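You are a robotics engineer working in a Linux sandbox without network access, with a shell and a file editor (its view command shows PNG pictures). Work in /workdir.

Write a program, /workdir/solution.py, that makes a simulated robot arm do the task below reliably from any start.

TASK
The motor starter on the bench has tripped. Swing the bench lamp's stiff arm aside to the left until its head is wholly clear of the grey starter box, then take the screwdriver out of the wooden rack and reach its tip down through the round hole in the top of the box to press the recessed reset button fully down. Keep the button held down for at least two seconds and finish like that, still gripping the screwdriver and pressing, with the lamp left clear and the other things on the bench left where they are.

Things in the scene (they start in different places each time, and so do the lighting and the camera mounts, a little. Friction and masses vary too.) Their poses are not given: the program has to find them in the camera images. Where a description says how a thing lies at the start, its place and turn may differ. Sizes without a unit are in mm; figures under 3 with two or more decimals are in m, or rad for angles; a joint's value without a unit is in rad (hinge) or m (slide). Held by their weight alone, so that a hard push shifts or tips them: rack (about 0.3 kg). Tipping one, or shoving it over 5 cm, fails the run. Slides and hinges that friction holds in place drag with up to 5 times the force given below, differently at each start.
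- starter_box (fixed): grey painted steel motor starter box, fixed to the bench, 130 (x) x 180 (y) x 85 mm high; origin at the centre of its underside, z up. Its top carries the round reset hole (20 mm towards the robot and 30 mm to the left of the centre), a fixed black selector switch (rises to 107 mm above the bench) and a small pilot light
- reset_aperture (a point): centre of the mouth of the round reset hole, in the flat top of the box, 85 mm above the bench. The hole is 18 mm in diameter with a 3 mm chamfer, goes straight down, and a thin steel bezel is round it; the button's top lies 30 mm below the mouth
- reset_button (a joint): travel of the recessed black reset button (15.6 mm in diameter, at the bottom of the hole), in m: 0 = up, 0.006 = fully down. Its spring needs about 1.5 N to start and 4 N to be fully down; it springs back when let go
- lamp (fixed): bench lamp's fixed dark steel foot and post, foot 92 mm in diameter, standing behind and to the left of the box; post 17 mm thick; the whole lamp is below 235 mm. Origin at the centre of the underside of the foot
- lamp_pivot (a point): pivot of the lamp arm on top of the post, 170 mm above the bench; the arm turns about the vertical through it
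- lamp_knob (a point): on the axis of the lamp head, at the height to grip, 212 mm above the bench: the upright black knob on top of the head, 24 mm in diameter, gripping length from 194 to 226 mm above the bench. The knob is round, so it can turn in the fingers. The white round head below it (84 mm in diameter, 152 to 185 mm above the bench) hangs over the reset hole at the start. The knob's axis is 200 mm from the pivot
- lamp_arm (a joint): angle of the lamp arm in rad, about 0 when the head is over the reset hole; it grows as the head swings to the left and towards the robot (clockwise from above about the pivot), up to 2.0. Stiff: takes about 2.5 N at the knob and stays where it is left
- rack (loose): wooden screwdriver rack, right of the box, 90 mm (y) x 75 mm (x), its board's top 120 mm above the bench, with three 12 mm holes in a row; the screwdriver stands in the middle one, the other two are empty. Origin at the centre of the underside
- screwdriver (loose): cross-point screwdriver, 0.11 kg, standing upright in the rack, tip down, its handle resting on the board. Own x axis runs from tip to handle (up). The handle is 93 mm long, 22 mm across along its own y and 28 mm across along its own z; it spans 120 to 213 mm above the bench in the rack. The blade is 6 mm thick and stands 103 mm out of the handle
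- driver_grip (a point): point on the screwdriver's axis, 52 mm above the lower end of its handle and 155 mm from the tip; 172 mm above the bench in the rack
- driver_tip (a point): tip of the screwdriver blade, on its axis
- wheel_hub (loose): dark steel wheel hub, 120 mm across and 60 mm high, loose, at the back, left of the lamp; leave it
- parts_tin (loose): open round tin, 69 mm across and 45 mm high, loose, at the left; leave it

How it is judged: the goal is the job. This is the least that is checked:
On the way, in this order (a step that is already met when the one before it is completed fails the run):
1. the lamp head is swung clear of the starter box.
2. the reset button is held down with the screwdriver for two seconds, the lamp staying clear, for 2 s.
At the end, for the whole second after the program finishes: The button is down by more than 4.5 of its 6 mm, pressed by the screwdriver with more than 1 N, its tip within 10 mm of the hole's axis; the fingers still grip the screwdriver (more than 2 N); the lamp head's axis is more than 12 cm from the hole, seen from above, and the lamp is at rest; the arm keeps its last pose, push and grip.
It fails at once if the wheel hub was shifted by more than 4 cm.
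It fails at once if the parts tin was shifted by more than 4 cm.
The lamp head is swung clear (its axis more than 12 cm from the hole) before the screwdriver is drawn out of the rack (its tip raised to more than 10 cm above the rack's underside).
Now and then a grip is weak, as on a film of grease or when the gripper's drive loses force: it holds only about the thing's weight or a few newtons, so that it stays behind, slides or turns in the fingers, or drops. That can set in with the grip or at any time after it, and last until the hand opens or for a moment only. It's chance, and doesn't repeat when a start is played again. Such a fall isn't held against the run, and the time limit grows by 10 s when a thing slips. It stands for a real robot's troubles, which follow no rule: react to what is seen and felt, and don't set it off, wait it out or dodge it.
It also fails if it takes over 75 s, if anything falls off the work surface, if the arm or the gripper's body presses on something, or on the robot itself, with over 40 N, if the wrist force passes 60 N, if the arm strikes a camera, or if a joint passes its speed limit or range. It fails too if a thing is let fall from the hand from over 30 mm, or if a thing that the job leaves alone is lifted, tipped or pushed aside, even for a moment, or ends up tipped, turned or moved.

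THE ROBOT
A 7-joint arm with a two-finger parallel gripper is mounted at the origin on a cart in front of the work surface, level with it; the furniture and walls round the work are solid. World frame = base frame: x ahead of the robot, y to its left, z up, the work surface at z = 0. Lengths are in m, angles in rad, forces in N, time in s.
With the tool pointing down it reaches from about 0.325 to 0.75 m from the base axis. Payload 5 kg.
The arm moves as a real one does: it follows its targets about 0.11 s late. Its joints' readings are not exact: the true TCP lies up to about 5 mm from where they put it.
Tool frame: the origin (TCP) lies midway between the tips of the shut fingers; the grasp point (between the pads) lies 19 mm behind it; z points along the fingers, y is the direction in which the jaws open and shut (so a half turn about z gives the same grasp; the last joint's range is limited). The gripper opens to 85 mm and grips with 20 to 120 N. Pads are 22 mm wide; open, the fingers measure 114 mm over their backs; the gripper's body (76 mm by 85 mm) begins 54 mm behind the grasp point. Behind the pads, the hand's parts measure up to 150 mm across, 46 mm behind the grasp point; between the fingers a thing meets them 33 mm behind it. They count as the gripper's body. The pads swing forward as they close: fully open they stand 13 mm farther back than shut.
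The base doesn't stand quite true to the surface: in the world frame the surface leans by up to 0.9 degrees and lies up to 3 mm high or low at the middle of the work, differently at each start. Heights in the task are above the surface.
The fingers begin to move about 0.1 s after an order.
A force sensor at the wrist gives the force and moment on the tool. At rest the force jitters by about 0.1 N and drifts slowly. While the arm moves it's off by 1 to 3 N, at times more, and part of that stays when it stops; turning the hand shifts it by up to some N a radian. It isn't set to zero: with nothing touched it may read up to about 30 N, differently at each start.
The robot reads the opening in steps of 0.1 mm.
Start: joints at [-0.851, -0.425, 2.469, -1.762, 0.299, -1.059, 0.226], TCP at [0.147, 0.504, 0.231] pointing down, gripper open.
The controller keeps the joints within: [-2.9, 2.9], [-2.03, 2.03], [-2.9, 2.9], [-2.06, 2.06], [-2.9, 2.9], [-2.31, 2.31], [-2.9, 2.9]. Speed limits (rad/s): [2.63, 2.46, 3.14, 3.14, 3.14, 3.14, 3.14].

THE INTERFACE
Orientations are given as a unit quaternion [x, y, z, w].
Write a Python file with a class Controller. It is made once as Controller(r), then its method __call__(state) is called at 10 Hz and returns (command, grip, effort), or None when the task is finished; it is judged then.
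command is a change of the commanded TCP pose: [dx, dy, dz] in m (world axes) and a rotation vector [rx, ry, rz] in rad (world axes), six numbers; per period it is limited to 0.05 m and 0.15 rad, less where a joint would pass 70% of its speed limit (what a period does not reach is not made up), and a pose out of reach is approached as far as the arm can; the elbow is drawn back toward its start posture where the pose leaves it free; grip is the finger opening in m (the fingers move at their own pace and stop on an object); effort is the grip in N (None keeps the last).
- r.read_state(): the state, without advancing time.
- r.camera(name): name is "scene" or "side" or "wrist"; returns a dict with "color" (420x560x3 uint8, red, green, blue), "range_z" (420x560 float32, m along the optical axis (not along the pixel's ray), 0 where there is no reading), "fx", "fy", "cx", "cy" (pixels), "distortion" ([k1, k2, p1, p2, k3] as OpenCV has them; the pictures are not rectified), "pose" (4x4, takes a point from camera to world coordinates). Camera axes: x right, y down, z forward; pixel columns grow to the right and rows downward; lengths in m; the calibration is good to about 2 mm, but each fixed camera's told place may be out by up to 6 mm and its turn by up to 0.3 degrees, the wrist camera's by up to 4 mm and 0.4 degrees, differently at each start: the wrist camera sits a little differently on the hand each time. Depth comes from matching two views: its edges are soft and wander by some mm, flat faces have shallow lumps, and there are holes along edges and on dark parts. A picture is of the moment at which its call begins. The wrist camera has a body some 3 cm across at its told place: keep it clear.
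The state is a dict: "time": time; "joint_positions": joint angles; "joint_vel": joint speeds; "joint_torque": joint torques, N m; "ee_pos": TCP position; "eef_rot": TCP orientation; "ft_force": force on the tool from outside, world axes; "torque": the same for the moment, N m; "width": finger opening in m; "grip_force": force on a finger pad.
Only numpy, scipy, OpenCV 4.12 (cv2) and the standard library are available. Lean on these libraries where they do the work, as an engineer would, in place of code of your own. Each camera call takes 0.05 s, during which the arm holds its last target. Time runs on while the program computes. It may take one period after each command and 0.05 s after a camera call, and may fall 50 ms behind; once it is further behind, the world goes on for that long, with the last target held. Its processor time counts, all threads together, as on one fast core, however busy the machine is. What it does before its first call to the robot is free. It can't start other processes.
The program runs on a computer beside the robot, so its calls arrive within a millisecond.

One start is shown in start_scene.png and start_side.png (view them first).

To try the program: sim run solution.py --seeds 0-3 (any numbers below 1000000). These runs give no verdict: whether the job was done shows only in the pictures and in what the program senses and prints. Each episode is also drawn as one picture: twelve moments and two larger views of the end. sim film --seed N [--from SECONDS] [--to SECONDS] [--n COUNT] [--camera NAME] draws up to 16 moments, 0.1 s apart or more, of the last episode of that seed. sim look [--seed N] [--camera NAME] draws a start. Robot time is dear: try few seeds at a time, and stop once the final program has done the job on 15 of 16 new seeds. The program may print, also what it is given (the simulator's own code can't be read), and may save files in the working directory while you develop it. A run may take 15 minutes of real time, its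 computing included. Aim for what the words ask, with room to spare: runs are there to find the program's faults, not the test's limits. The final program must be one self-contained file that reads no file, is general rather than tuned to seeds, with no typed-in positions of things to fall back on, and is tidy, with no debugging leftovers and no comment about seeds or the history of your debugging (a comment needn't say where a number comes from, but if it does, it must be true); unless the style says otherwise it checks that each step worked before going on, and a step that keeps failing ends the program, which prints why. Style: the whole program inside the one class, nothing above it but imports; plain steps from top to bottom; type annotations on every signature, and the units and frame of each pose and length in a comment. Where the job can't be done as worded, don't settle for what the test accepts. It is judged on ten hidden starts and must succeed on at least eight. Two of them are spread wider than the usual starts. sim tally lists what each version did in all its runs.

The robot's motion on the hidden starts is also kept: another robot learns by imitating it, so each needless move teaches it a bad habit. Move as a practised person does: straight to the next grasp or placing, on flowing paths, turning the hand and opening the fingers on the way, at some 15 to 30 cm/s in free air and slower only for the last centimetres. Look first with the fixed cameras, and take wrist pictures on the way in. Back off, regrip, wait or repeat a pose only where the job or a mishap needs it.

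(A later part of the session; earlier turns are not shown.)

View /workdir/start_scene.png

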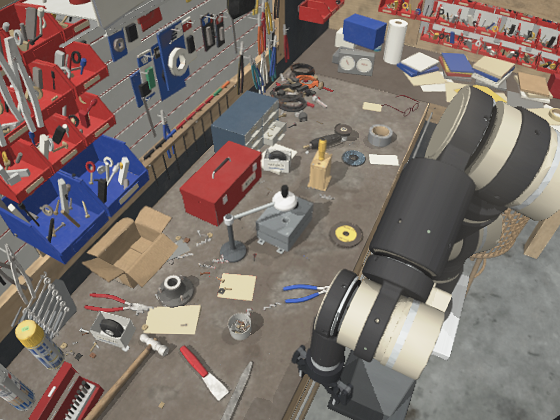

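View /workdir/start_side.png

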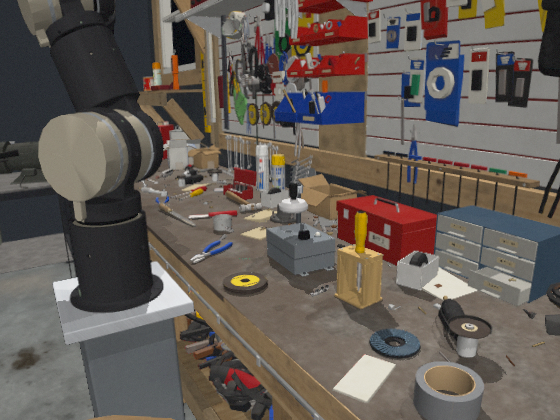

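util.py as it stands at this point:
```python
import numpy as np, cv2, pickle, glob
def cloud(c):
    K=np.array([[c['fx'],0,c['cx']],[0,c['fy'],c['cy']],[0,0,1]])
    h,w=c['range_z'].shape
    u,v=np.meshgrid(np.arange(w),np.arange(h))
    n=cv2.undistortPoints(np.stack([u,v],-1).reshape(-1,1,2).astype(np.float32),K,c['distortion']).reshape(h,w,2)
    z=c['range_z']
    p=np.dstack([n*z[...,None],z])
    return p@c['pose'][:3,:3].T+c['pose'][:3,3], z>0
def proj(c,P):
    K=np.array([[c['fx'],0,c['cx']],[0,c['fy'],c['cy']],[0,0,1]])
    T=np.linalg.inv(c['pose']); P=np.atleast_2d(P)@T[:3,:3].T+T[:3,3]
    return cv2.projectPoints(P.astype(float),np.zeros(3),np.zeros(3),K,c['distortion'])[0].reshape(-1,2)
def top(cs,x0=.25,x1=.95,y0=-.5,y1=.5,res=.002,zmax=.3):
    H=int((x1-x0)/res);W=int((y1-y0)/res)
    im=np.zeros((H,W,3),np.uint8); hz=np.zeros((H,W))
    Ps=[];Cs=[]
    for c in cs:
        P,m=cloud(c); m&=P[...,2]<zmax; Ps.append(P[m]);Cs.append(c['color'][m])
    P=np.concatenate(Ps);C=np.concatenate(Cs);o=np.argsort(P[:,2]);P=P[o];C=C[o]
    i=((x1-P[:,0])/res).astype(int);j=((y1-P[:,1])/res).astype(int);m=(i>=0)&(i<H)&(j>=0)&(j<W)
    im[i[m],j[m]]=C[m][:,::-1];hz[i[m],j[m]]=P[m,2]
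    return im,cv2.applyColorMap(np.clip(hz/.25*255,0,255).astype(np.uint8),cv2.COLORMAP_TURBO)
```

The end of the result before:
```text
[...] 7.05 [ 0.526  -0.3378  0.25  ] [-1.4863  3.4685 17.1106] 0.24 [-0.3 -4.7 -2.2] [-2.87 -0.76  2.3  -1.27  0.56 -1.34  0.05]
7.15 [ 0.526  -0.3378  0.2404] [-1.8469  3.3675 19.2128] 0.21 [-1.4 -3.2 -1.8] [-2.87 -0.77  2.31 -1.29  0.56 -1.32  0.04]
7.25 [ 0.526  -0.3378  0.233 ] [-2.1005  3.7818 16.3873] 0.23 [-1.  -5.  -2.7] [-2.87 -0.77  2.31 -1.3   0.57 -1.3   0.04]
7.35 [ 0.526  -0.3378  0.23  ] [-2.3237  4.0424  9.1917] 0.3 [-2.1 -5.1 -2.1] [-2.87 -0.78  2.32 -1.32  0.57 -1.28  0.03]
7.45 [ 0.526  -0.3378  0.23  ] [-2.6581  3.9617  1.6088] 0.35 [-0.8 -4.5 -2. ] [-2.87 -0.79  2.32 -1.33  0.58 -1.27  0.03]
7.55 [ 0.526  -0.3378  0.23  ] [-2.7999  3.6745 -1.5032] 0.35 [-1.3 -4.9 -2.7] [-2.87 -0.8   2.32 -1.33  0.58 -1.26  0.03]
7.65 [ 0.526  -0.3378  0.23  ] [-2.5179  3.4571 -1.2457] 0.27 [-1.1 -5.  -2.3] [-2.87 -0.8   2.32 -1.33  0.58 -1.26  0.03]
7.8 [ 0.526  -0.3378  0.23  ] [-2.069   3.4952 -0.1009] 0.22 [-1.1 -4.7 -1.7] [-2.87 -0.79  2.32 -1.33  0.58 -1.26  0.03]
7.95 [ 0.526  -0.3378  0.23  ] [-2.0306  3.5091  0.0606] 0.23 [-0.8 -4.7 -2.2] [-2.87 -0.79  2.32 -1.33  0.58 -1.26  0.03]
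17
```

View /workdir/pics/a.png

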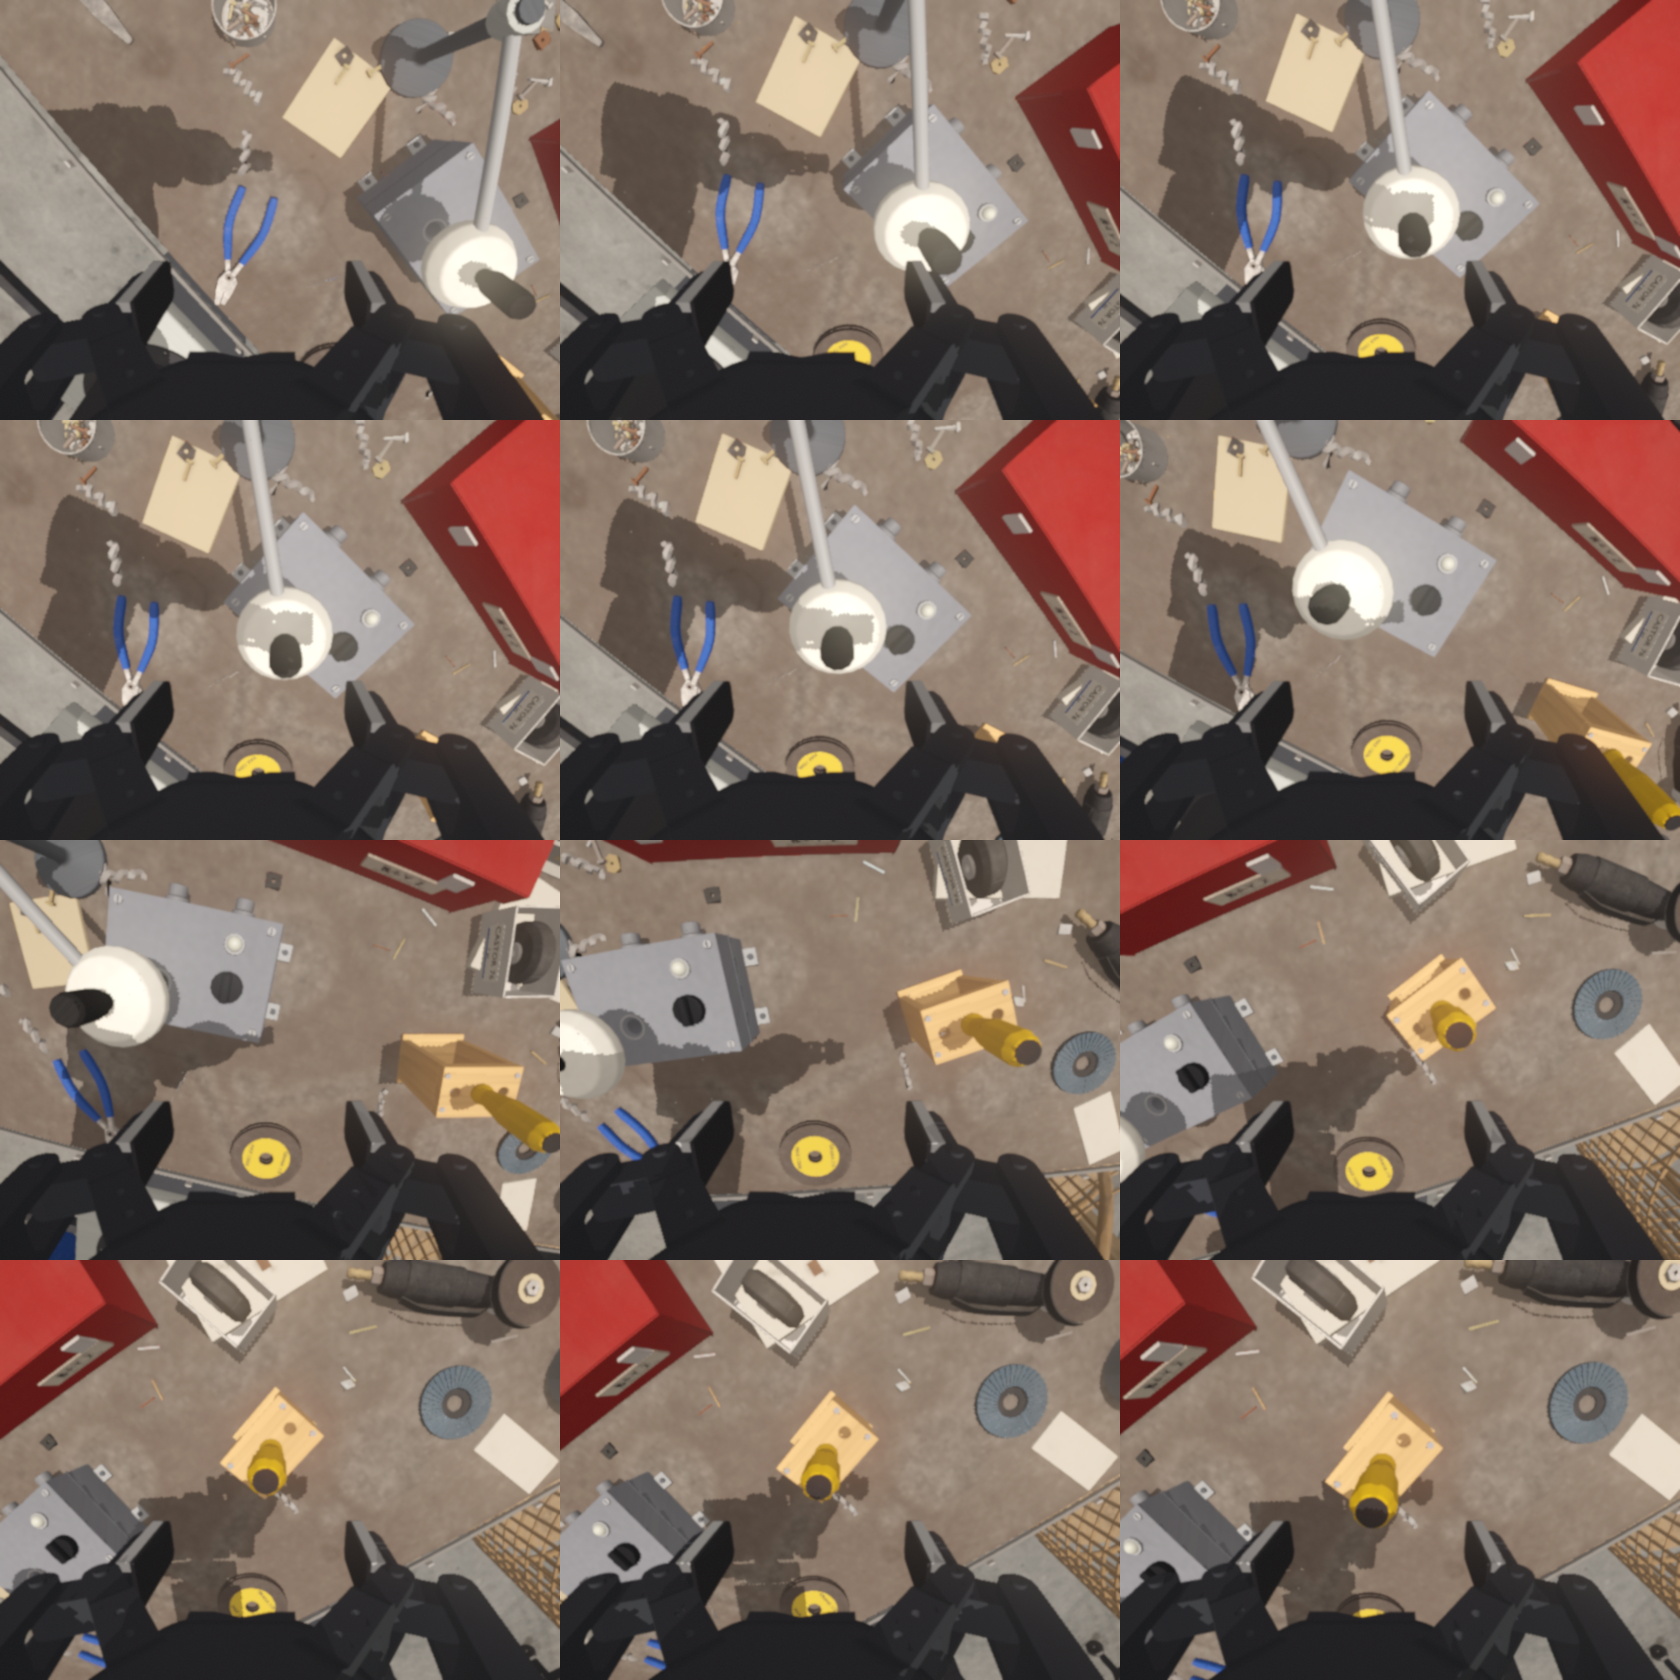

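```bash
cd /workdir; cat > kin.py <<'E'
from util import *
from scipy.spatial.transform import Rotation as R
from scipy.optimize import least_squares
import itertools
np.set_printoptions(precision=4,suppress=True,linewidth=170)
S=[s for f in sorted(glob.glob('data/fly*')) for s,_,_ in pickle.load(open(f,'rb'))[0]]
Q=np.array([s['joint_positions'] for s in S]);P=np.array([s['ee_pos'] for s in S]);Rm=R.from_quat([s['eef_rot'] for s in S])
print(Q[80:160:3].round(2))
best=[]
for sg in itertools.product([1,-1],repeat=7):
  for ax in 'xy':
    r=R.identity(len(Q));rs=[]
    for i in range(7):
        r=r*R.from_euler('z' if i%2==0 else ax,sg[i]*Q[:,i]);rs.append(r)
    for b in range(4):
        B=R.from_euler('z',b*np.pi/2)
        e=(B*r).inv()*Rm
        best.append(((e*e.mean().inv()).magnitude().mean(),sg,ax,b,e.mean().as_rotvec()))
best.sort(key=lambda x:x[0])
for b in best[:5]:print(b)
_,sg,ax,b,_=best[0]
r=R.from_euler('z',np.full(len(Q),b*np.pi/2));A=[r.as_matrix()]
for i in range(7):
    r=r*R.from_euler('z' if i%2==0 else ax,sg[i]*Q[:,i]);A.append(r.as_matrix())
A=np.concatenate([A[0],A[2],A[4],A[6]],2).reshape(-1,12)
x=np.linalg.lstsq(A,P.ravel())[0];print(x.reshape(4,3),np.abs(A@x-P.ravel()).max())
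E
python3 kin.py
cat > v4.py <<'E'
from util import *
T=[]
for f in sorted(glob.glob('data/fly*')):
    log,im=pickle.load(open(f,'rb'))
    for k,kind in((13,0),(16,0),(11,1),(7,2)):
        c=im[k][1];P,m=cloud(c);z=P[...,2]
        if kind==0: u,v=260,220;lo,hi=.1,.23
        if kind==2: u,v=280,220;lo,hi=.1,.24
        if kind==1: u,v=100,180;lo,hi=.04,.12
        s=np.s_[v-60:v+60,u-60:u+60]
        zz=cv2.applyColorMap(np.clip((z[s]-lo)/(hi-lo)*255,0,255).astype(np.uint8),cv2.COLORMAP_TURBO);zz[~m[s]]=0
        T.append(cv2.resize(np.hstack([c['color'][s][...,::-1],zz]),None,fx=3.5,fy=3.5,interpolation=cv2.INTER_CUBIC))
cv2.imwrite('pics/a.png',np.hstack([np.vstack(T[:4]),np.vstack(T[4:])]))
E
python3 v4.py
```

View /workdir/pics/a.png

View /workdir/pics/film_10_0.png

```text
[[-0.81 -0.08  2.49 -2.05  0.07 -1.02  0.41]
 [-1.32 -0.01  2.89 -2.06  0.02 -1.08  0.45]
 [-1.5   0.05  2.9  -2.06  0.02 -1.15  0.32]
 [-1.73  0.07  2.88 -2.06  0.   -1.18  0.16]
 [-1.85  0.05  2.72 -2.02 -0.   -1.2  -0.05]
 [-1.97 -0.07  2.55 -1.93  0.05 -1.2  -0.29]
 [-2.07 -0.17  2.49 -1.84  0.11 -1.2  -0.44]
 [-2.1  -0.2   2.48 -1.82  0.13 -1.21 -0.48]
 [-2.1  -0.2   2.48 -1.82  0.13 -1.21 -0.48]
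 [-2.13 -0.23  2.45 -1.81  0.15 -1.21 -0.47]
 [-2.22 -0.28  2.41 -1.76  0.2  -1.21 -0.46]
 [-2.37 -0.38  2.38 -1.68  0.28 -1.24 -0.44]
 [-2.57 -0.5   2.37 -1.55  0.36 -1.28 -0.37]
 [-2.78 -0.63  2.37 -1.39  0.44 -1.34 -0.27]
 [-2.9  -0.79  2.22 -1.22  0.64 -1.45 -0.26]
 [-2.9  -0.93  2.04 -1.2   0.79 -1.48 -0.24]
 [-2.9  -0.91  2.02 -1.22  0.79 -1.47 -0.19]
 [-2.9  -0.91  2.03 -1.22  0.78 -1.46 -0.19]
 [-2.9  -0.92  2.04 -1.24  0.79 -1.44 -0.2 ]
 [-2.89 -0.95  2.05 -1.29  0.81 -1.38 -0.22]
 [-2.89 -0.95  2.05 -1.29  0.81 -1.38 -0.22]]
(np.float64(3.311150679797357e-16), (1, 1, 1, -1, 1, -1, 1), 'y', 0, array([ 0.    , -0.    , -3.1414]))
(np.float64(3.434155012358679e-16), (1, -1, 1, 1, 1, 1, 1), 'y', 2, array([ 0.    , -0.    ,  0.0002]))
(np.float64(1.8429972966985302e-15), (1, -1, 1, 1, 1, 1, 1), 'x', 3, array([ 0.    , -0.    , -1.5706]))
(np.float64(2.1800949451228787e-15), (1, 1, 1, -1, 1, -1, 1), 'x', 1, array([0.   , 0.   , 1.571]))
(np.float64(0.024572716000750797), (1, 1, 1, -1, 1, -1, 1), 'y', 3, array([ 0.0073, -0.0197,  1.5712]))
[[ 0.     -0.      0.3627]
 [-0.      0.1105  0.4212]
 [-0.     -0.0957  0.3402]
 [-0.     -0.0692  0.3729]] 1.1102230246251565e-15
```

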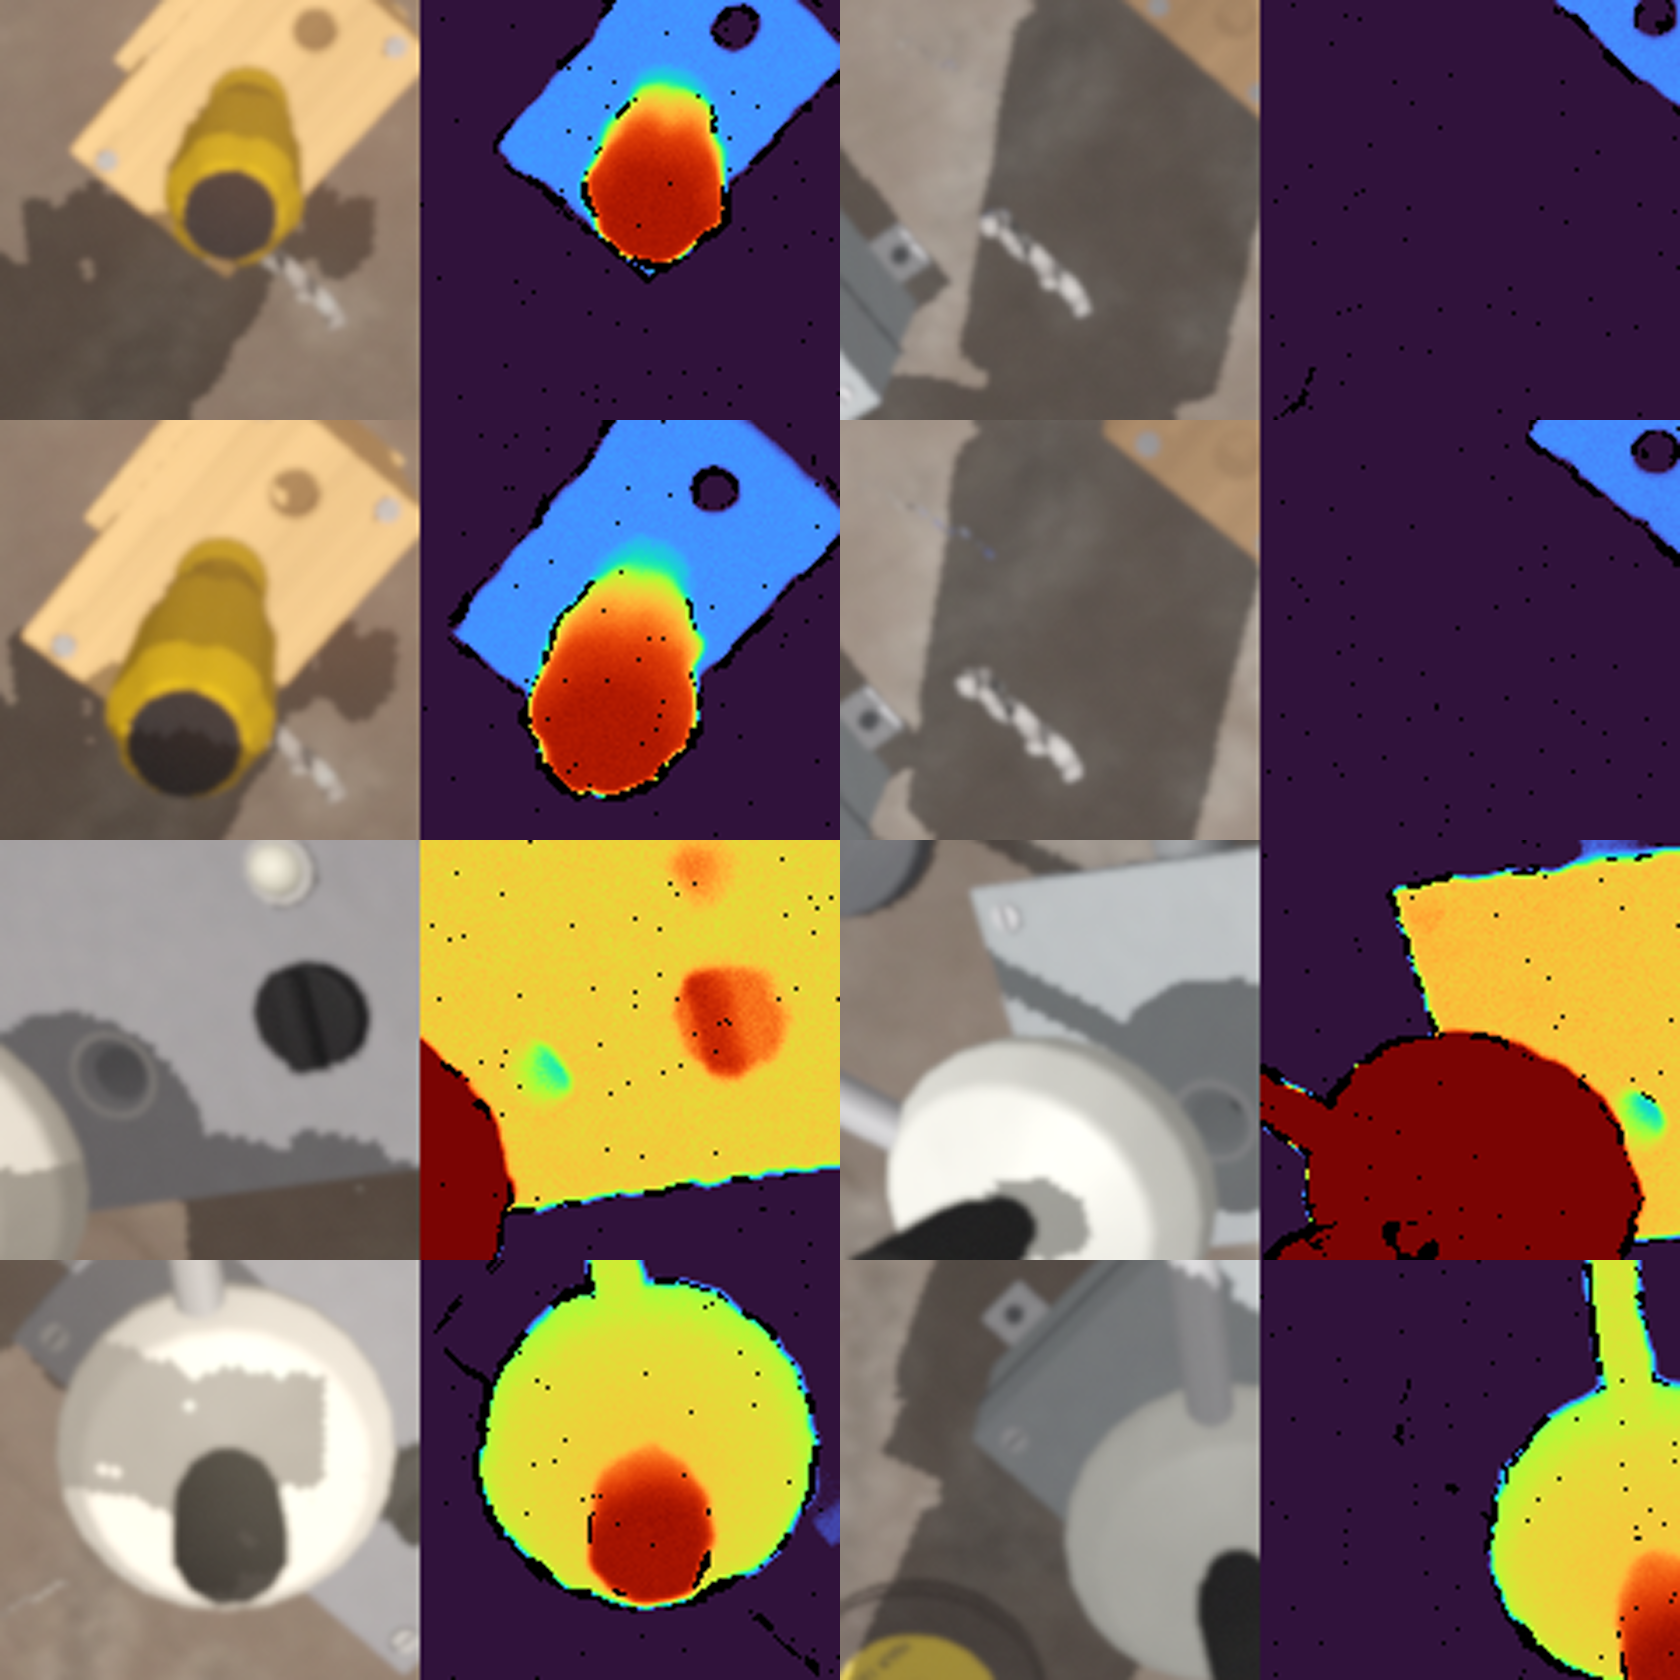

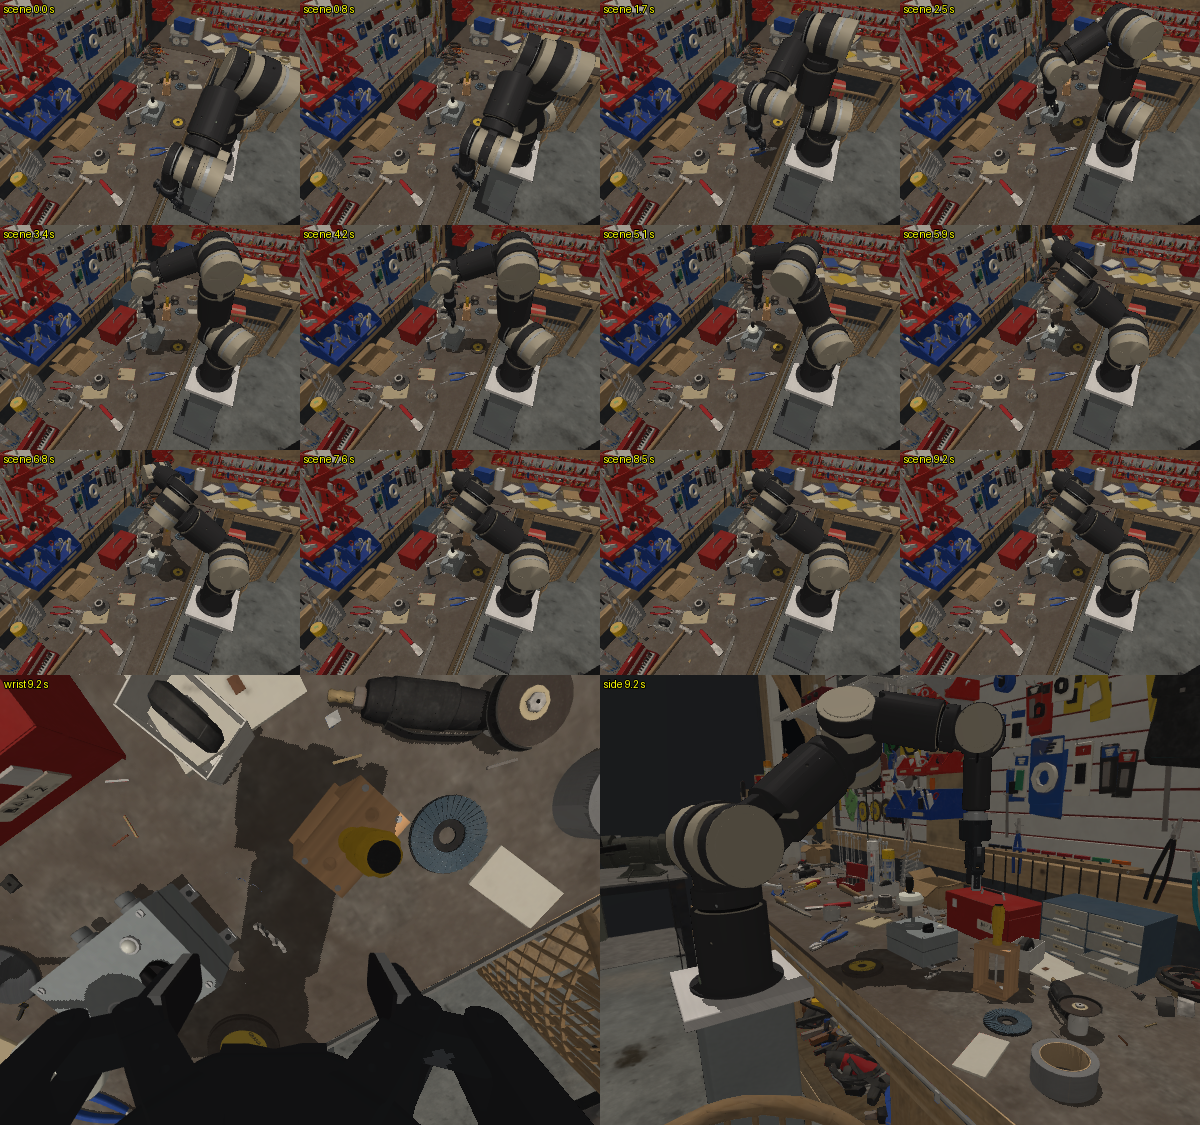

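```bash
cd /workdir; cat > v5.py <<'E'
from util import *
from scipy.spatial.transform import Rotation as R
np.set_printoptions(precision=1,suppress=True,linewidth=170)
def tool(st,c):
    P,m=cloud(c);return (P-st['ee_pos'])@R.from_quat(st['eef_rot']).as_matrix()*1000,m
def cal(st,c):
    T,m=tool(st,c);o=[]
    for sg in(1,-1):
        q=T[m&(sg*T[...,1]>25)&(sg*T[...,1]<70)&(abs(T[...,0])<30)&(T[...,2]>-45)&(T[...,2]<0)]
        o.append(np.r_[len(q),np.median(q,0),np.percentile(sg*q[:,1],20),np.percentile(q[:,0],85),np.percentile(q[:,2],95)])
    print(o[0],o[1],'y',(o[0][2]+o[1][2])/2,(o[0][4]-o[1][4])/2)
    return T,m
for f in sorted(glob.glob('data/start*')):
    d=pickle.load(open(f,'rb'));T,m=cal(d['state'],d['wrist'])
for f in sorted(glob.glob('data/fly*')):
    log,im=pickle.load(open(f,'rb'));print()
    for st,c in im[::3]: cal(st,c)
    st,c=im[16];P,m=cloud(c);q=P[m&(P[...,2]>.1)&(P[...,2]<.222)&(np.linalg.norm(P[...,:2]-st['ee_pos'][:2],axis=-1)<.1)]
    zt=np.percentile(q[:,2],99);cen=q[q[:,2]>zt-.003].mean(0);print(cen*1000)
    r=np.linalg.norm(q[:,:2]-cen[:2],axis=1)
    for z in np.arange(zt,.125,-.005):
        k=(abs(q[:,2]-z)<.0025)&(r<.025)
        if k.sum():print(round((zt-z)*1000),k.sum(),np.percentile(r[k],[10,50,90])*1000)
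log,im=pickle.load(open(sorted(glob.glob('data/fly*'))[0],'rb'))
T=[]
for k,(u,v) in((10,(500,270)),(11,(430,200)),(12,(335,190)),(16,(255,230))):
    T.append(cv2.resize(im[k][1]['color'][v-55:v+55,u-55:u+55,::-1],None,fx=4.3,fy=4.3,interpolation=cv2.INTER_CUBIC))
cv2.imwrite('pics/a.png',np.hstack(T))
E
python3 v5.py
```

View /workdir/pics/a.png

```text
[1475.     3.1   43.8  -33.2   42.5    6.9  -16.7] [1744.     2.   -43.5  -32.4   43.     7.2  -16.2] y 0.13117779533373763 -0.2638737240539335
[1488.     6.4   42.6  -34.    41.9   10.4  -17. ] [1775.     4.4  -43.7  -33.2   43.2   10.4  -18.1] y -0.5153828188391358 -0.6182390052059006
[1520.     4.2   44.   -32.5   43.3    7.9  -16.8] [1671.     2.2  -42.6  -33.1   42.1    7.8  -17.3] y 0.6973045341213044 0.6266091961531544
[1415.     5.    39.9  -33.1   38.9    8.7  -17.5] [1694.     3.3  -46.4  -33.1   45.8    8.7  -16.9] y -3.22357874493078 -3.4548658584556975
[1328.     5.8   44.   -33.8   43.2    9.8  -17.5] [1593.     4.2  -42.9  -34.3   42.4    9.5  -17.7] y 0.5522834223763837 0.423506670603647
[1550.     7.1   42.5  -31.4   41.7   11.1  -13.9] [1942.     5.1  -43.7  -31.8   43.3   10.4  -15.3] y -0.6370266142333776 -0.7825301279097019
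[1405.     9.    43.7  -32.4   42.6   12.8  -13.7] [1769.     7.1  -42.6  -32.7   42.1   13.3  -16.2] y 0.5745082728971269 0.24695840824469428
[1320.     6.3   41.8  -32.9   40.7   10.1  -16.8] [1646.     3.9  -45.1  -33.5   44.6    9.7  -16.9] y -1.6523327989891747 -1.9941521955834496

[1421.     5.1   39.6  -33.5   38.6    8.7  -17.9] [1800.     2.7  -46.1  -33.    45.5    8.6  -17.8] y -3.259957421090565 -3.4518000215434697
[1468.     5.    39.7  -33.2   38.8    8.6  -16.9] [1633.     2.6  -46.2  -33.1   45.6    8.7  -17.7] y -3.214635469979438 -3.4100415336257086
[1445.     4.8   39.5  -33.2   38.7    8.7  -17.5] [1826.     2.4  -46.1  -33.    45.6    8.7  -16.6] y -3.2931677403097233 -3.4287877551393784
[1441.     4.9   39.7  -33.4   38.8    8.8  -17.3] [1822.     3.1  -46.1  -33.7   45.6    8.8  -18.8] y -3.20408692867343 -3.3913039756141856
[1470.     5.    39.8  -33.1   38.7    8.9  -17.8] [1887.     3.1  -46.1  -33.5   45.6    8.6  -17.4] y -3.1278218456680307 -3.407981727952702
[1491.     4.9   39.6  -33.4   38.7    8.7  -17.3] [1721.     3.4  -46.1  -33.1   45.5    8.7  -17.7] y -3.2371271693992902 -3.422426241515346
[ 529.7 -329.2  220.9]
0 653 [3.2 7.1 9.3]
5 376 [ 9.  10.3 11.7]
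10 269 [11.  11.8 12.9]
15 138 [11.8 12.3 14.1]
20 134 [11.8 12.5 17.6]
25 119 [11.9 12.7 13.5]
30 103 [12.  12.6 13.2]
35 87 [12.  12.6 13.3]
40 83 [11.9 12.6 15. ]
45 67 [11.8 12.4 14.9]
50 44 [11.5 12.  13.6]
55 39 [10.9 11.5 16.7]
60 27 [ 9.9 10.8 15.6]
65 23 [ 9.2 10.  13.9]
70 33 [ 8.4  9.4 18.2]
75 22 [ 7.7  8.6 10.3]
80 43 [ 7.5  8.4 15.4]
85 70 [ 8.   8.8 10.7]
90 86 [ 8.9  9.8 18.1]
95 815 [11.5 18.7 23.9]

[1469.     4.1   44.   -32.9   43.     7.9  -16.3] [1644.     3.1  -42.5  -32.6   42.     7.8  -17.2] y 0.7108046463672224 0.5495316742679073
[1523.     4.1   43.7  -32.9   43.     7.9  -17.5] [1801.     2.2  -42.4  -33.3   41.9    7.7  -17.8] y 0.6734244865366108 0.5698418993483685
[1547.     4.    43.7  -32.9   43.1    7.9  -15. ] [1796.     2.3  -42.4  -33.    41.9    7.7  -17.8] y 0.6510099461269476 0.6070228068946264
[1530.     3.8   43.9  -32.6   43.2    7.9  -16. ] [1803.     2.3  -42.4  -33.3   41.9    7.8  -17.2] y 0.715047146488569 0.6130504969380972
[1532.     3.9   43.6  -32.9   43.1    7.9  -17.4] [1842.     2.5  -42.4  -33.2   41.9    7.8  -17.8] y 0.6209209751624769 0.6043521292458394
[1573.     3.9   43.7  -32.7   43.     7.9  -16.2] [1831.     2.1  -42.4  -32.9   41.8    7.7  -16.9] y 0.6460890850662402 0.5844754493150965
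[ 509.3 -438.1  219.9]
0 970 [3.1 6.8 9.3]
5 470 [ 9.3 10.8 12.2]
10 298 [11.5 12.7 13.9]
15 128 [12.5 13.5 14.7]
20 95 [12.6 13.8 15. ]
25 91 [12.7 13.8 17.7]
30 70 [12.8 14.  14.5]
35 75 [12.7 14.  17.5]
40 56 [12.8 13.9 15.3]
45 49 [12.9 13.7 14.6]
50 31 [12.8 13.7 14.4]
55 29 [12.6 13.2 13.9]
60 24 [12.1 13.  15.3]
65 16 [11.9 12.9 18. ]
70 20 [11.4 12.1 13. ]
75 19 [11.2 12.  12.9]
80 27 [11.1 11.5 16.7]
85 46 [11.  11.6 16. ]
90 65 [11.3 11.9 19.5]
95 201 [12.3 16.2 23. ]
```

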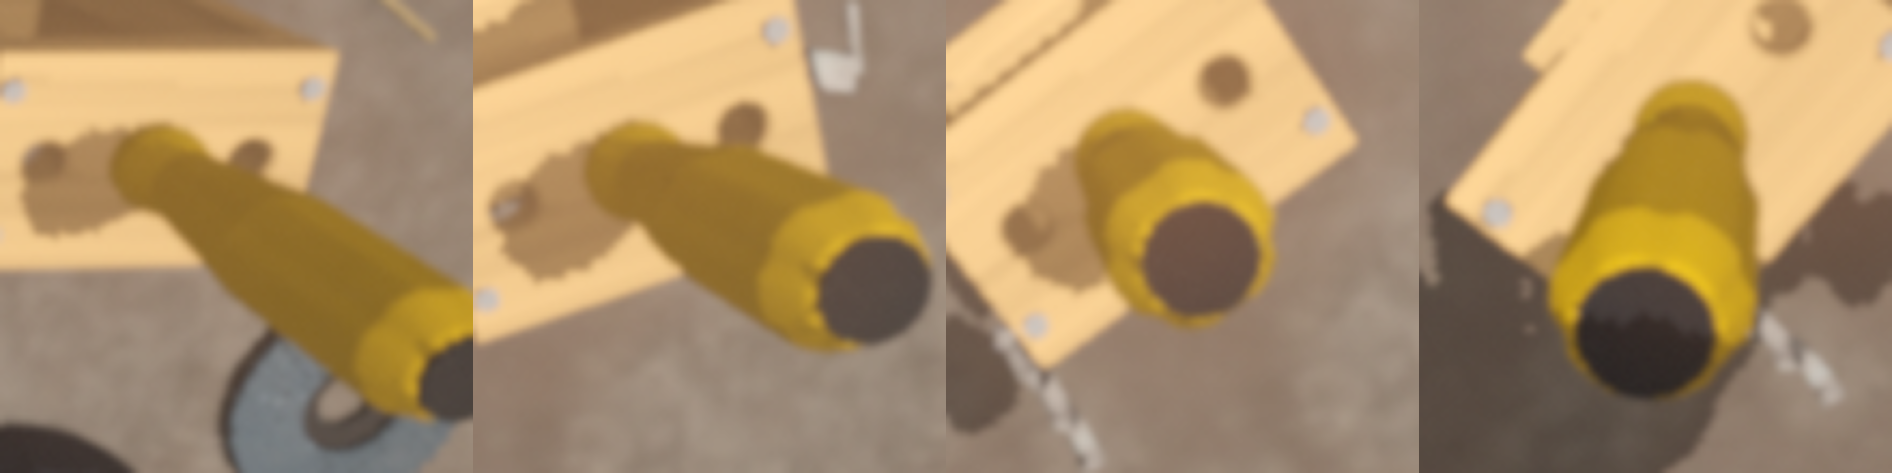

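```bash
cd /workdir; cat > solution.py <<'E'
from collections.abc import Iterator
from typing import Any

import cv2
import numpy as np
from scipy.spatial import cKDTree
from scipy.spatial.transform import Rotation


class Controller:
    PERIOD = 0.1
    LAG = 0.115
    ACCEL = 0.9
    BRAKE = 0.45
    OPEN = 0.085
    GRASP = 0.019

    def __init__(self, r: Any) -> None:
        self.robot = r
        self.state = r.read_state()
        self.pos = np.array(self.state["ee_pos"])
        self.rot = Rotation.from_quat(self.state["eef_rot"])
        self.velocity = np.zeros(3)
        self.spin = np.zeros(3)
        self.sent = []
        self.grip, self.effort = self.OPEN, 40.0
        self.rays = {}
        self.mount = np.zeros(3)
        self.steps = self.job()

    def __call__(self, state: dict) -> tuple | None:
        self.state = state
        try:
            command = next(self.steps, None)
        except RuntimeError as reason:
            print(f"Stopped: {reason}")
            return None
        if command is None:
            return None
        self.sent = self.sent[-3:] + [(self.robot.read_state()["time"], command)]
        return command, self.grip, self.effort

    def job(self) -> Iterator[np.ndarray]:
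        self.calibrate_mount()
        knob, pivot, box, hole = self.survey_lamp()
        cap = self.survey_driver()
        print('coarse', knob, pivot, box, hole, cap)
        arm = knob[:2] - pivot
        start = np.arctan2(arm[1], arm[0])
        end = start
        while True:
            end -= 0.02
            head = pivot + 0.2 * np.array([np.cos(end), np.sin(end)])
            if -cv2.pointPolygonTest(box, tuple(head), True) > 0.042 + 0.04 and np.linalg.norm(head - hole[:2]) > 0.16:
                break
        lean = self.lean_for(head)
        print('swing', start - end, head, lean)
        rot = self.hand(start + np.pi, lean)
        via = (self.pos + knob) / 2
        via[:2] *= max(1, 0.47 / np.linalg.norm(via[:2]))
        via[2] = 0.275
        yield from self.move(via, self.rot * Rotation.from_rotvec((self.rot.inv() * rot).as_rotvec() / 2), 0.28, 0.1)
        yield from self.move(knob + [0, 0, 0.06], rot, 0.28, 0.035)
        yield from self.move(knob + [0, 0, 0.02], rot, 0.15, 0.025)
        seen = self.find_top(self.look("wrist"), knob)
        print('knob', seen, seen - knob)
        pivot = pivot + (seen - knob)[:2]
        knob = seen
        self.grip = 0.055
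        grasp = knob - [0, 0, 0.014]
        yield from self.move(grasp + rot.apply([0, 0, self.GRASP]), rot, 0.12)
        yield from self.close(30)
        print('width', self.state['width'])
        n = int((start - end) * 0.2 / 0.011)
        for i in range(1, n + 1):
            u = i / n
            a = start + (end - start) * u * u * (3 - 2 * u)
            rot = self.hand(a + np.pi, lean)
            grasp[:2] = pivot + 0.2 * np.array([np.cos(a), np.sin(a)])
            yield self.step(grasp + rot.apply([0, 0, self.GRASP]) - self.pos, (rot * self.rot.inv()).as_rotvec())
        self.grip = self.OPEN
        yield from self.wait(0.3)
        self.velocity[:] = 0
        yield from self.move(self.pos + [0, 0, 0.08], rot, 0.25, 0.03)
        rot = self.hand(0, self.lean_for(hole))
        yield from self.move(np.r_[hole[:2], 0.28], rot, 0.25, 0.06)
        yield from self.move(np.r_[hole[:2], 0.28] + [0, -.1, 0], rot, 0.25, 0.1)
        view = self.look("wrist")
        hole = self.find_hole(view, hole)
        yield from self.move(cap + [0, 0, 0.065], rot, 0.28, 0.035)
        yield from self.move(cap + [0, 0, 0.02], rot, 0.15, 0.03)
        view = self.look("wrist")
        seen = self.find_top(view, cap)
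        print('cap', seen, seen - cap)
        cap = seen
        self.grip = 0.055
        yield from self.move(cap - [0, 0, 0.026] + rot.apply([0, 0, self.GRASP]), rot, 0.12)
        yield from self.close(80)
        print('width', self.state['width'])
        tip = rot.inv().apply(cap - [0, 0, 0.196] - self.pos)
        self.look("wrist")
        yield from self.move(self.pos + [0, 0, 0.14], rot, 0.2, 0.025)
        self.look("wrist")
        yield from self.move(hole + [0, 0, 0.055] - rot.apply(tip), rot, 0.25, 0.15)
        self.look("wrist")
        yield from self.move(hole + [0, 0, 0.055] - rot.apply(tip), rot, 0.25, 0.03)
        self.look("wrist")
        yield from self.move(hole + [0, 0, 0.03] - rot.apply(tip), rot, 0.1, 0.01)
        hole = self.find_hole(self.look("wrist"), hole)
        yield from self.move(hole + [0, 0, 0.008] - rot.apply(tip), rot, 0.1)
        self.look("wrist")
        zero = self.state["ft_force"]
        for i in range(90):
            f = self.state["ft_force"] - zero
            depth = hole[2] - (self.state["ee_pos"] + rot.apply(tip))[2]
            print(round(depth * 1000, 1), f.round(1))
            if f[2] > 9:
                break
            yield self.step(np.array([0, 0, -0.002 if depth < 0.02 else -0.0007]), np.zeros(3))
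        for i in range(22):
            yield self.step(np.zeros(3), np.zeros(3))
            if i % 4 == 0: print((self.state["ft_force"] - zero).round(1))
        self.look("wrist")

    def lean_for(self, place: np.ndarray) -> float:
        return float(np.clip((0.46 - np.linalg.norm(place[:2])) / 0.37, 0.0, 0.3))

    def hand(self, yaw: float, lean: float) -> Rotation:
        return Rotation.from_euler("xyz", [np.pi, lean, yaw])

    def step(self, shift: np.ndarray, turn: np.ndarray) -> np.ndarray:
        self.pos = self.pos + shift
        self.rot = Rotation.from_rotvec(turn) * self.rot
        self.velocity, self.spin = shift / self.PERIOD, turn / self.PERIOD
        return np.r_[shift, turn]

    def track(self) -> None:
        pending = np.zeros(6)
        for time, command in self.sent:
            pending += command * np.clip(1 - (self.state["time"] - self.LAG - time) / self.PERIOD, 0, 1)
        pos = self.state["ee_pos"] + pending[:3]
        rot = Rotation.from_rotvec(pending[3:]) * Rotation.from_quat(self.state["eef_rot"])
        self.pos = self.pos + 0.25 * (pos - self.pos)
        self.rot = Rotation.from_rotvec(0.25 * (rot * self.rot.inv()).as_rotvec()) * self.rot

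    def limit(self, vector: np.ndarray, size: float) -> np.ndarray:
        return vector * min(1.0, size / max(np.linalg.norm(vector), 1e-9))

    def move(self, goal: np.ndarray, rot: Rotation, speed: float, blend: float = 0.0) -> Iterator[np.ndarray]:
        dt = self.PERIOD
        for _ in range(80):
            self.track()
            gap, twist = goal - self.pos, (rot * self.rot.inv()).as_rotvec()
            distance, angle = np.linalg.norm(gap), np.linalg.norm(twist)
            if distance < max(blend, 0.001) and (blend > 0 or angle < 0.01):
                return
            pace = min(speed, np.sqrt(2 * self.BRAKE * distance + (self.BRAKE * dt / 2) ** 2) - self.BRAKE * dt / 2)
            velocity = self.velocity + self.limit(self.limit(gap / dt, pace) - self.velocity, self.ACCEL * dt)
            time_left = max((distance - blend) / speed, dt)
            rate = min(1.2, np.sqrt(4 * angle), angle / time_left)
            spin = self.spin + self.limit(self.limit(twist / dt, rate) - self.spin, 4.0 * dt)
            yield self.step(velocity * dt, spin * dt)
        raise RuntimeError("the arm does not reach its goal")

    def wait(self, seconds: float) -> Iterator[np.ndarray]:
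        for _ in range(round(seconds / self.PERIOD)):
            yield self.step(np.zeros(3), np.zeros(3))

    def close(self, effort: float) -> Iterator[np.ndarray]:
        self.grip, self.effort = 0.0, effort
        yield from self.wait(0.2)
        for _ in range(15):
            before = self.state["width"]
            yield from self.wait(0.1)
            if abs(self.state["width"] - before) < 0.0005:
                return

    def look(self, name: str) -> dict:
        hand = self.robot.read_state()
        view = dict(self.robot.camera(name))
        view["K"] = np.array([[view["fx"], 0, view["cx"]], [0, view["fy"], view["cy"]], [0, 0, 1]])
        depth = view["range_z"]
        if name not in self.rays:
            pixels = np.indices(depth.shape, np.float32)[::-1].reshape(2, -1).T.reshape(-1, 1, 2)
            flat = cv2.undistortPoints(pixels, view["K"], view["distortion"]).reshape(*depth.shape, 2)
            self.rays[name] = np.dstack([flat, np.ones_like(depth)])
        view["tcp"], view["hand"] = hand["ee_pos"], Rotation.from_quat(hand["eef_rot"])
        view["pose"] = view["pose"].copy()
        if name == "wrist":
            view["pose"][:3, 3] += view["hand"].apply(self.mount)
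        valid = depth > 0
        view["points"] = cv2.transform(self.rays[name] * depth[..., None], view["pose"][:3])[valid]
        view["hsv"] = cv2.cvtColor(view["color"], cv2.COLOR_RGB2HSV)[valid]
        return view

    def calibrate_mount(self) -> None:
        view = self.look("wrist")
        x, y, z = ((view["points"] - view["tcp"]) @ view["hand"].as_matrix()).T
        pads = (abs(x) < 0.03) & (abs(y) > 0.025) & (abs(y) < 0.07) & (z > -0.045) & (z < 0)
        left, right = pads & (y > 0), pads & (y < 0)
        if min(left.sum(), right.sum()) > 200:
            self.mount = -np.array([np.percentile(x[pads], 85) - 0.0097, (np.median(y[left]) + np.median(y[right])) / 2, 0])
        print('mount', self.mount)

    def cluster(self, points: np.ndarray, radius: float, least: int, name: str) -> np.ndarray:
        if len(points) >= least:
            flat = points[:, :2]
            seeds = flat[:: 1 + len(flat) // 300]
            centre = seeds[cKDTree(flat).query_ball_point(seeds, radius, return_length=True).argmax()]
            for _ in range(4):
                near = points[np.linalg.norm(flat - centre, axis=1) < radius]
                centre = near[:, :2].mean(axis=0)
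            if len(near) >= least:
                return near
        raise RuntimeError(f"cannot see the {name}")

    def bench_view(self, name: str) -> tuple[np.ndarray, np.ndarray]:
        view = self.look(name)
        points = view["points"]
        keep = (points[:, 0] > 0.25) & (np.hypot(points[:, 0], points[:, 1]) < 0.82) & (points[:, 2] < 0.26)
        points, hsv = points[keep], view["hsv"][keep]
        bench = np.median(points[abs(points[:, 2]) < 0.025, 2])
        eye = view["pose"][:3, 3]
        return eye + (points - eye) * eye[2] / (eye[2] - bench), hsv

    def survey_lamp(self) -> tuple:
        points, hsv = self.bench_view("scene")
        z = points[:, 2]
        white = (z > 0.145) & (z < 0.2) & (hsv[:, 1] < 60) & (hsv[:, 2] > 120)
        head = self.cluster(points[white], 0.045, 60, "lamp head")
        centre = np.array(cv2.minEnclosingCircle(head[:, :2].astype(np.float32))[0])
        offset = points[:, :2] - centre
        span = np.linalg.norm(offset, axis=1)
        post = (abs(span - 0.2) < 0.03) & (z > 0.155) & (z < 0.2) & (offset.sum(axis=1) > 0) & (hsv[:, 1] < 90)
        arm = self.cluster(points[post], 0.02, 8, "lamp post")[:, :2].mean(axis=0) - centre
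        pivot = centre + 0.2 * arm / np.linalg.norm(arm)
        lid = points[(abs(z - 0.085) < 0.012) & (span < 0.17) & (hsv[:, 1] < 70), :2]
        lid = lid[cKDTree(lid).query_ball_point(lid, 0.01, return_length=True) > 14]
        middle, size, angle = cv2.minAreaRect(lid.astype(np.float32))
        print('box', middle, size, angle, np.linalg.norm(arm))
        yaw = np.radians((angle + 45) % 90 - 45)
        box = cv2.boxPoints((middle, (0.13, 0.18), np.degrees(yaw)))
        hole = np.r_[middle, 0] + Rotation.from_euler("z", yaw).apply([-0.02, 0.03, 0.085])
        return np.r_[centre, 0.23], pivot, box, hole

    def survey_driver(self) -> np.ndarray:
        points, hsv = self.bench_view("side")
        yellow = (points[:, 2] > 0.135) & (points[:, 1] < 0) & (hsv[:, 0] > 18) & (hsv[:, 0] < 32) & (hsv[:, 1] > 150)
        return np.r_[self.cluster(points[yellow], 0.025, 30, "screwdriver")[:, :2].mean(axis=0), 0.213]

    def find_top(self, view: dict, guess: np.ndarray) -> np.ndarray:
        points = view["points"]
        points = points[abs(points[:, 2] - guess[2]) < 0.02]
        points = points[(np.linalg.norm(points[:, :2] - guess[:2], axis=1) < 0.035)]
        points = points[((points - view["tcp"]) @ view["hand"].as_matrix())[:, 2] > -0.005]
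        top = np.percentile(points[:, 2], 90)
        return self.cluster(points[points[:, 2] > top - 0.003], 0.015, 60, "top").mean(axis=0)

    def find_hole(self, view: dict, guess: np.ndarray) -> np.ndarray:
        points = view["points"]
        span = np.linalg.norm(points[:, :2] - guess[:2], axis=1)
        z = points[:, 2]
        top = np.median(z[(span < 0.04) & (abs(z - guess[2]) < 0.02)])
        pit = self.cluster(points[(span < 0.025) & (z < top - 0.004) & (z > top - 0.04)], 0.012, 10, "hole")
        eye = view["pose"][:3, 3]
        mouth = eye + (pit - eye) * ((top - eye[2]) / (pit[:, 2:] - eye[2]))
        print('hole', mouth.mean(0), mouth.mean(0) - guess, len(pit))
        return mouth.mean(axis=0)
E
cat > rec_tail.py <<'E'


import pickle as _pk, time as _t
np.set_printoptions(precision=4, suppress=True, linewidth=170)
_Base = Controller
class _Proxy:
    def __init__(s, r): s.r = r; s.im = []
    def read_state(s): return s.r.read_state()
    def camera(s, n):
        st = s.r.read_state(); c = s.r.camera(n); s.im.append((n, st, c)); return c
class Controller(_Base):
    def __init__(s, r):
        s.log = []; s.px = _Proxy(r); super().__init__(s.px)
    def __call__(s, st):
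        try: o = super().__call__(st)
        except Exception:
            import traceback; print(traceback.format_exc()); o = None
        s.log.append((st, s.pos.copy(), s.rot.as_quat(), s.grip))
        if o is None:
            fn = f'data/run_{_t.time_ns()}.pkl'; _pk.dump((s.log, s.px.im), open(fn, 'wb')); print('FILE', fn)
        return o
E
cat > go.sh <<'E'
#!/bin/bash
# usage: go.sh seeds [extra tail]; records each run as data/s<seed>.pkl
cat solution.py rec_tail.py $2 > dbg.py
sim run dbg.py --seeds $1 > out.txt; awk '/^seed [0-9]+:/{s=$2+0} /FILE/{system("mv "$2" data/s"s".pkl")}' out.txt; grep -v -e FILE -e 'printed:' out.txt
E
chmod +x go.sh; ./go.sh 0-1
```

```text
seed 0: stopped at 5.50 s: the force at the wrist passed 60 N (5.5 s)
  peaks (forces smoothed over 0.04 s; joint_speed as a share of its limit): {'wrist_N': 60.8, 'joint_speed': 0.4}
    mount [ 0.0018 -0.0009 -0.    ]
    box (0.49181967973709106, -0.12394493073225021) (0.12033197283744812, 0.15620610117912292) 7.021130084991455 0.20031005754098444
    coarse [ 0.4831 -0.1012  0.23  ] [0.5894 0.0682] [[ 0.4163 -0.0426]
     [ 0.4383 -0.2212]
     [ 0.5673 -0.2053]
     [ 0.5453 -0.0267]] [ 0.4683 -0.0966  0.085 ] [ 0.499  -0.4476  0.213 ]
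    swing 0.9000000000000008 [0.3906 0.0461] 0.1801097324827391
    knob [ 0.4901 -0.0983  0.2345] [0.007  0.0029 0.0045]
    width 0.022736
seed 1: stopped at 4.09 s: the force at the wrist passed 60 N (4.09 s)
  peaks (forces smoothed over 0.04 s; joint_speed as a share of its limit): {'wrist_N': 60.28, 'joint_speed': 0.35}
    mount [ 0.0009  0.0031 -0.    ]
    box (0.5573433041572571, 0.04215123876929283) (0.12882213294506073, 0.1335599273443222) 7.572195529937744 0.1958109968496999
    coarse [0.5342 0.0509 0.23  ] [0.6498 0.2141] [[ 0.4811  0.1228]
     [ 0.5048 -0.0556]
     [ 0.6336 -0.0385]
     [ 0.6099  0.1399]] [0.5336 0.0693 0.085 ] [ 0.5247 -0.3391  0.213 ]
    swing 0.9200000000000008 [0.4499 0.2072] 0.0
    knob [0.5356 0.0439 0.2316] [ 0.0013 -0.007   0.0016]
    width 0.022736
seed 0 drawn, picture: /workdir/pics/film_12_0.png
seed 1 drawn, picture: /workdir/pics/film_12_1.png
2 run
```

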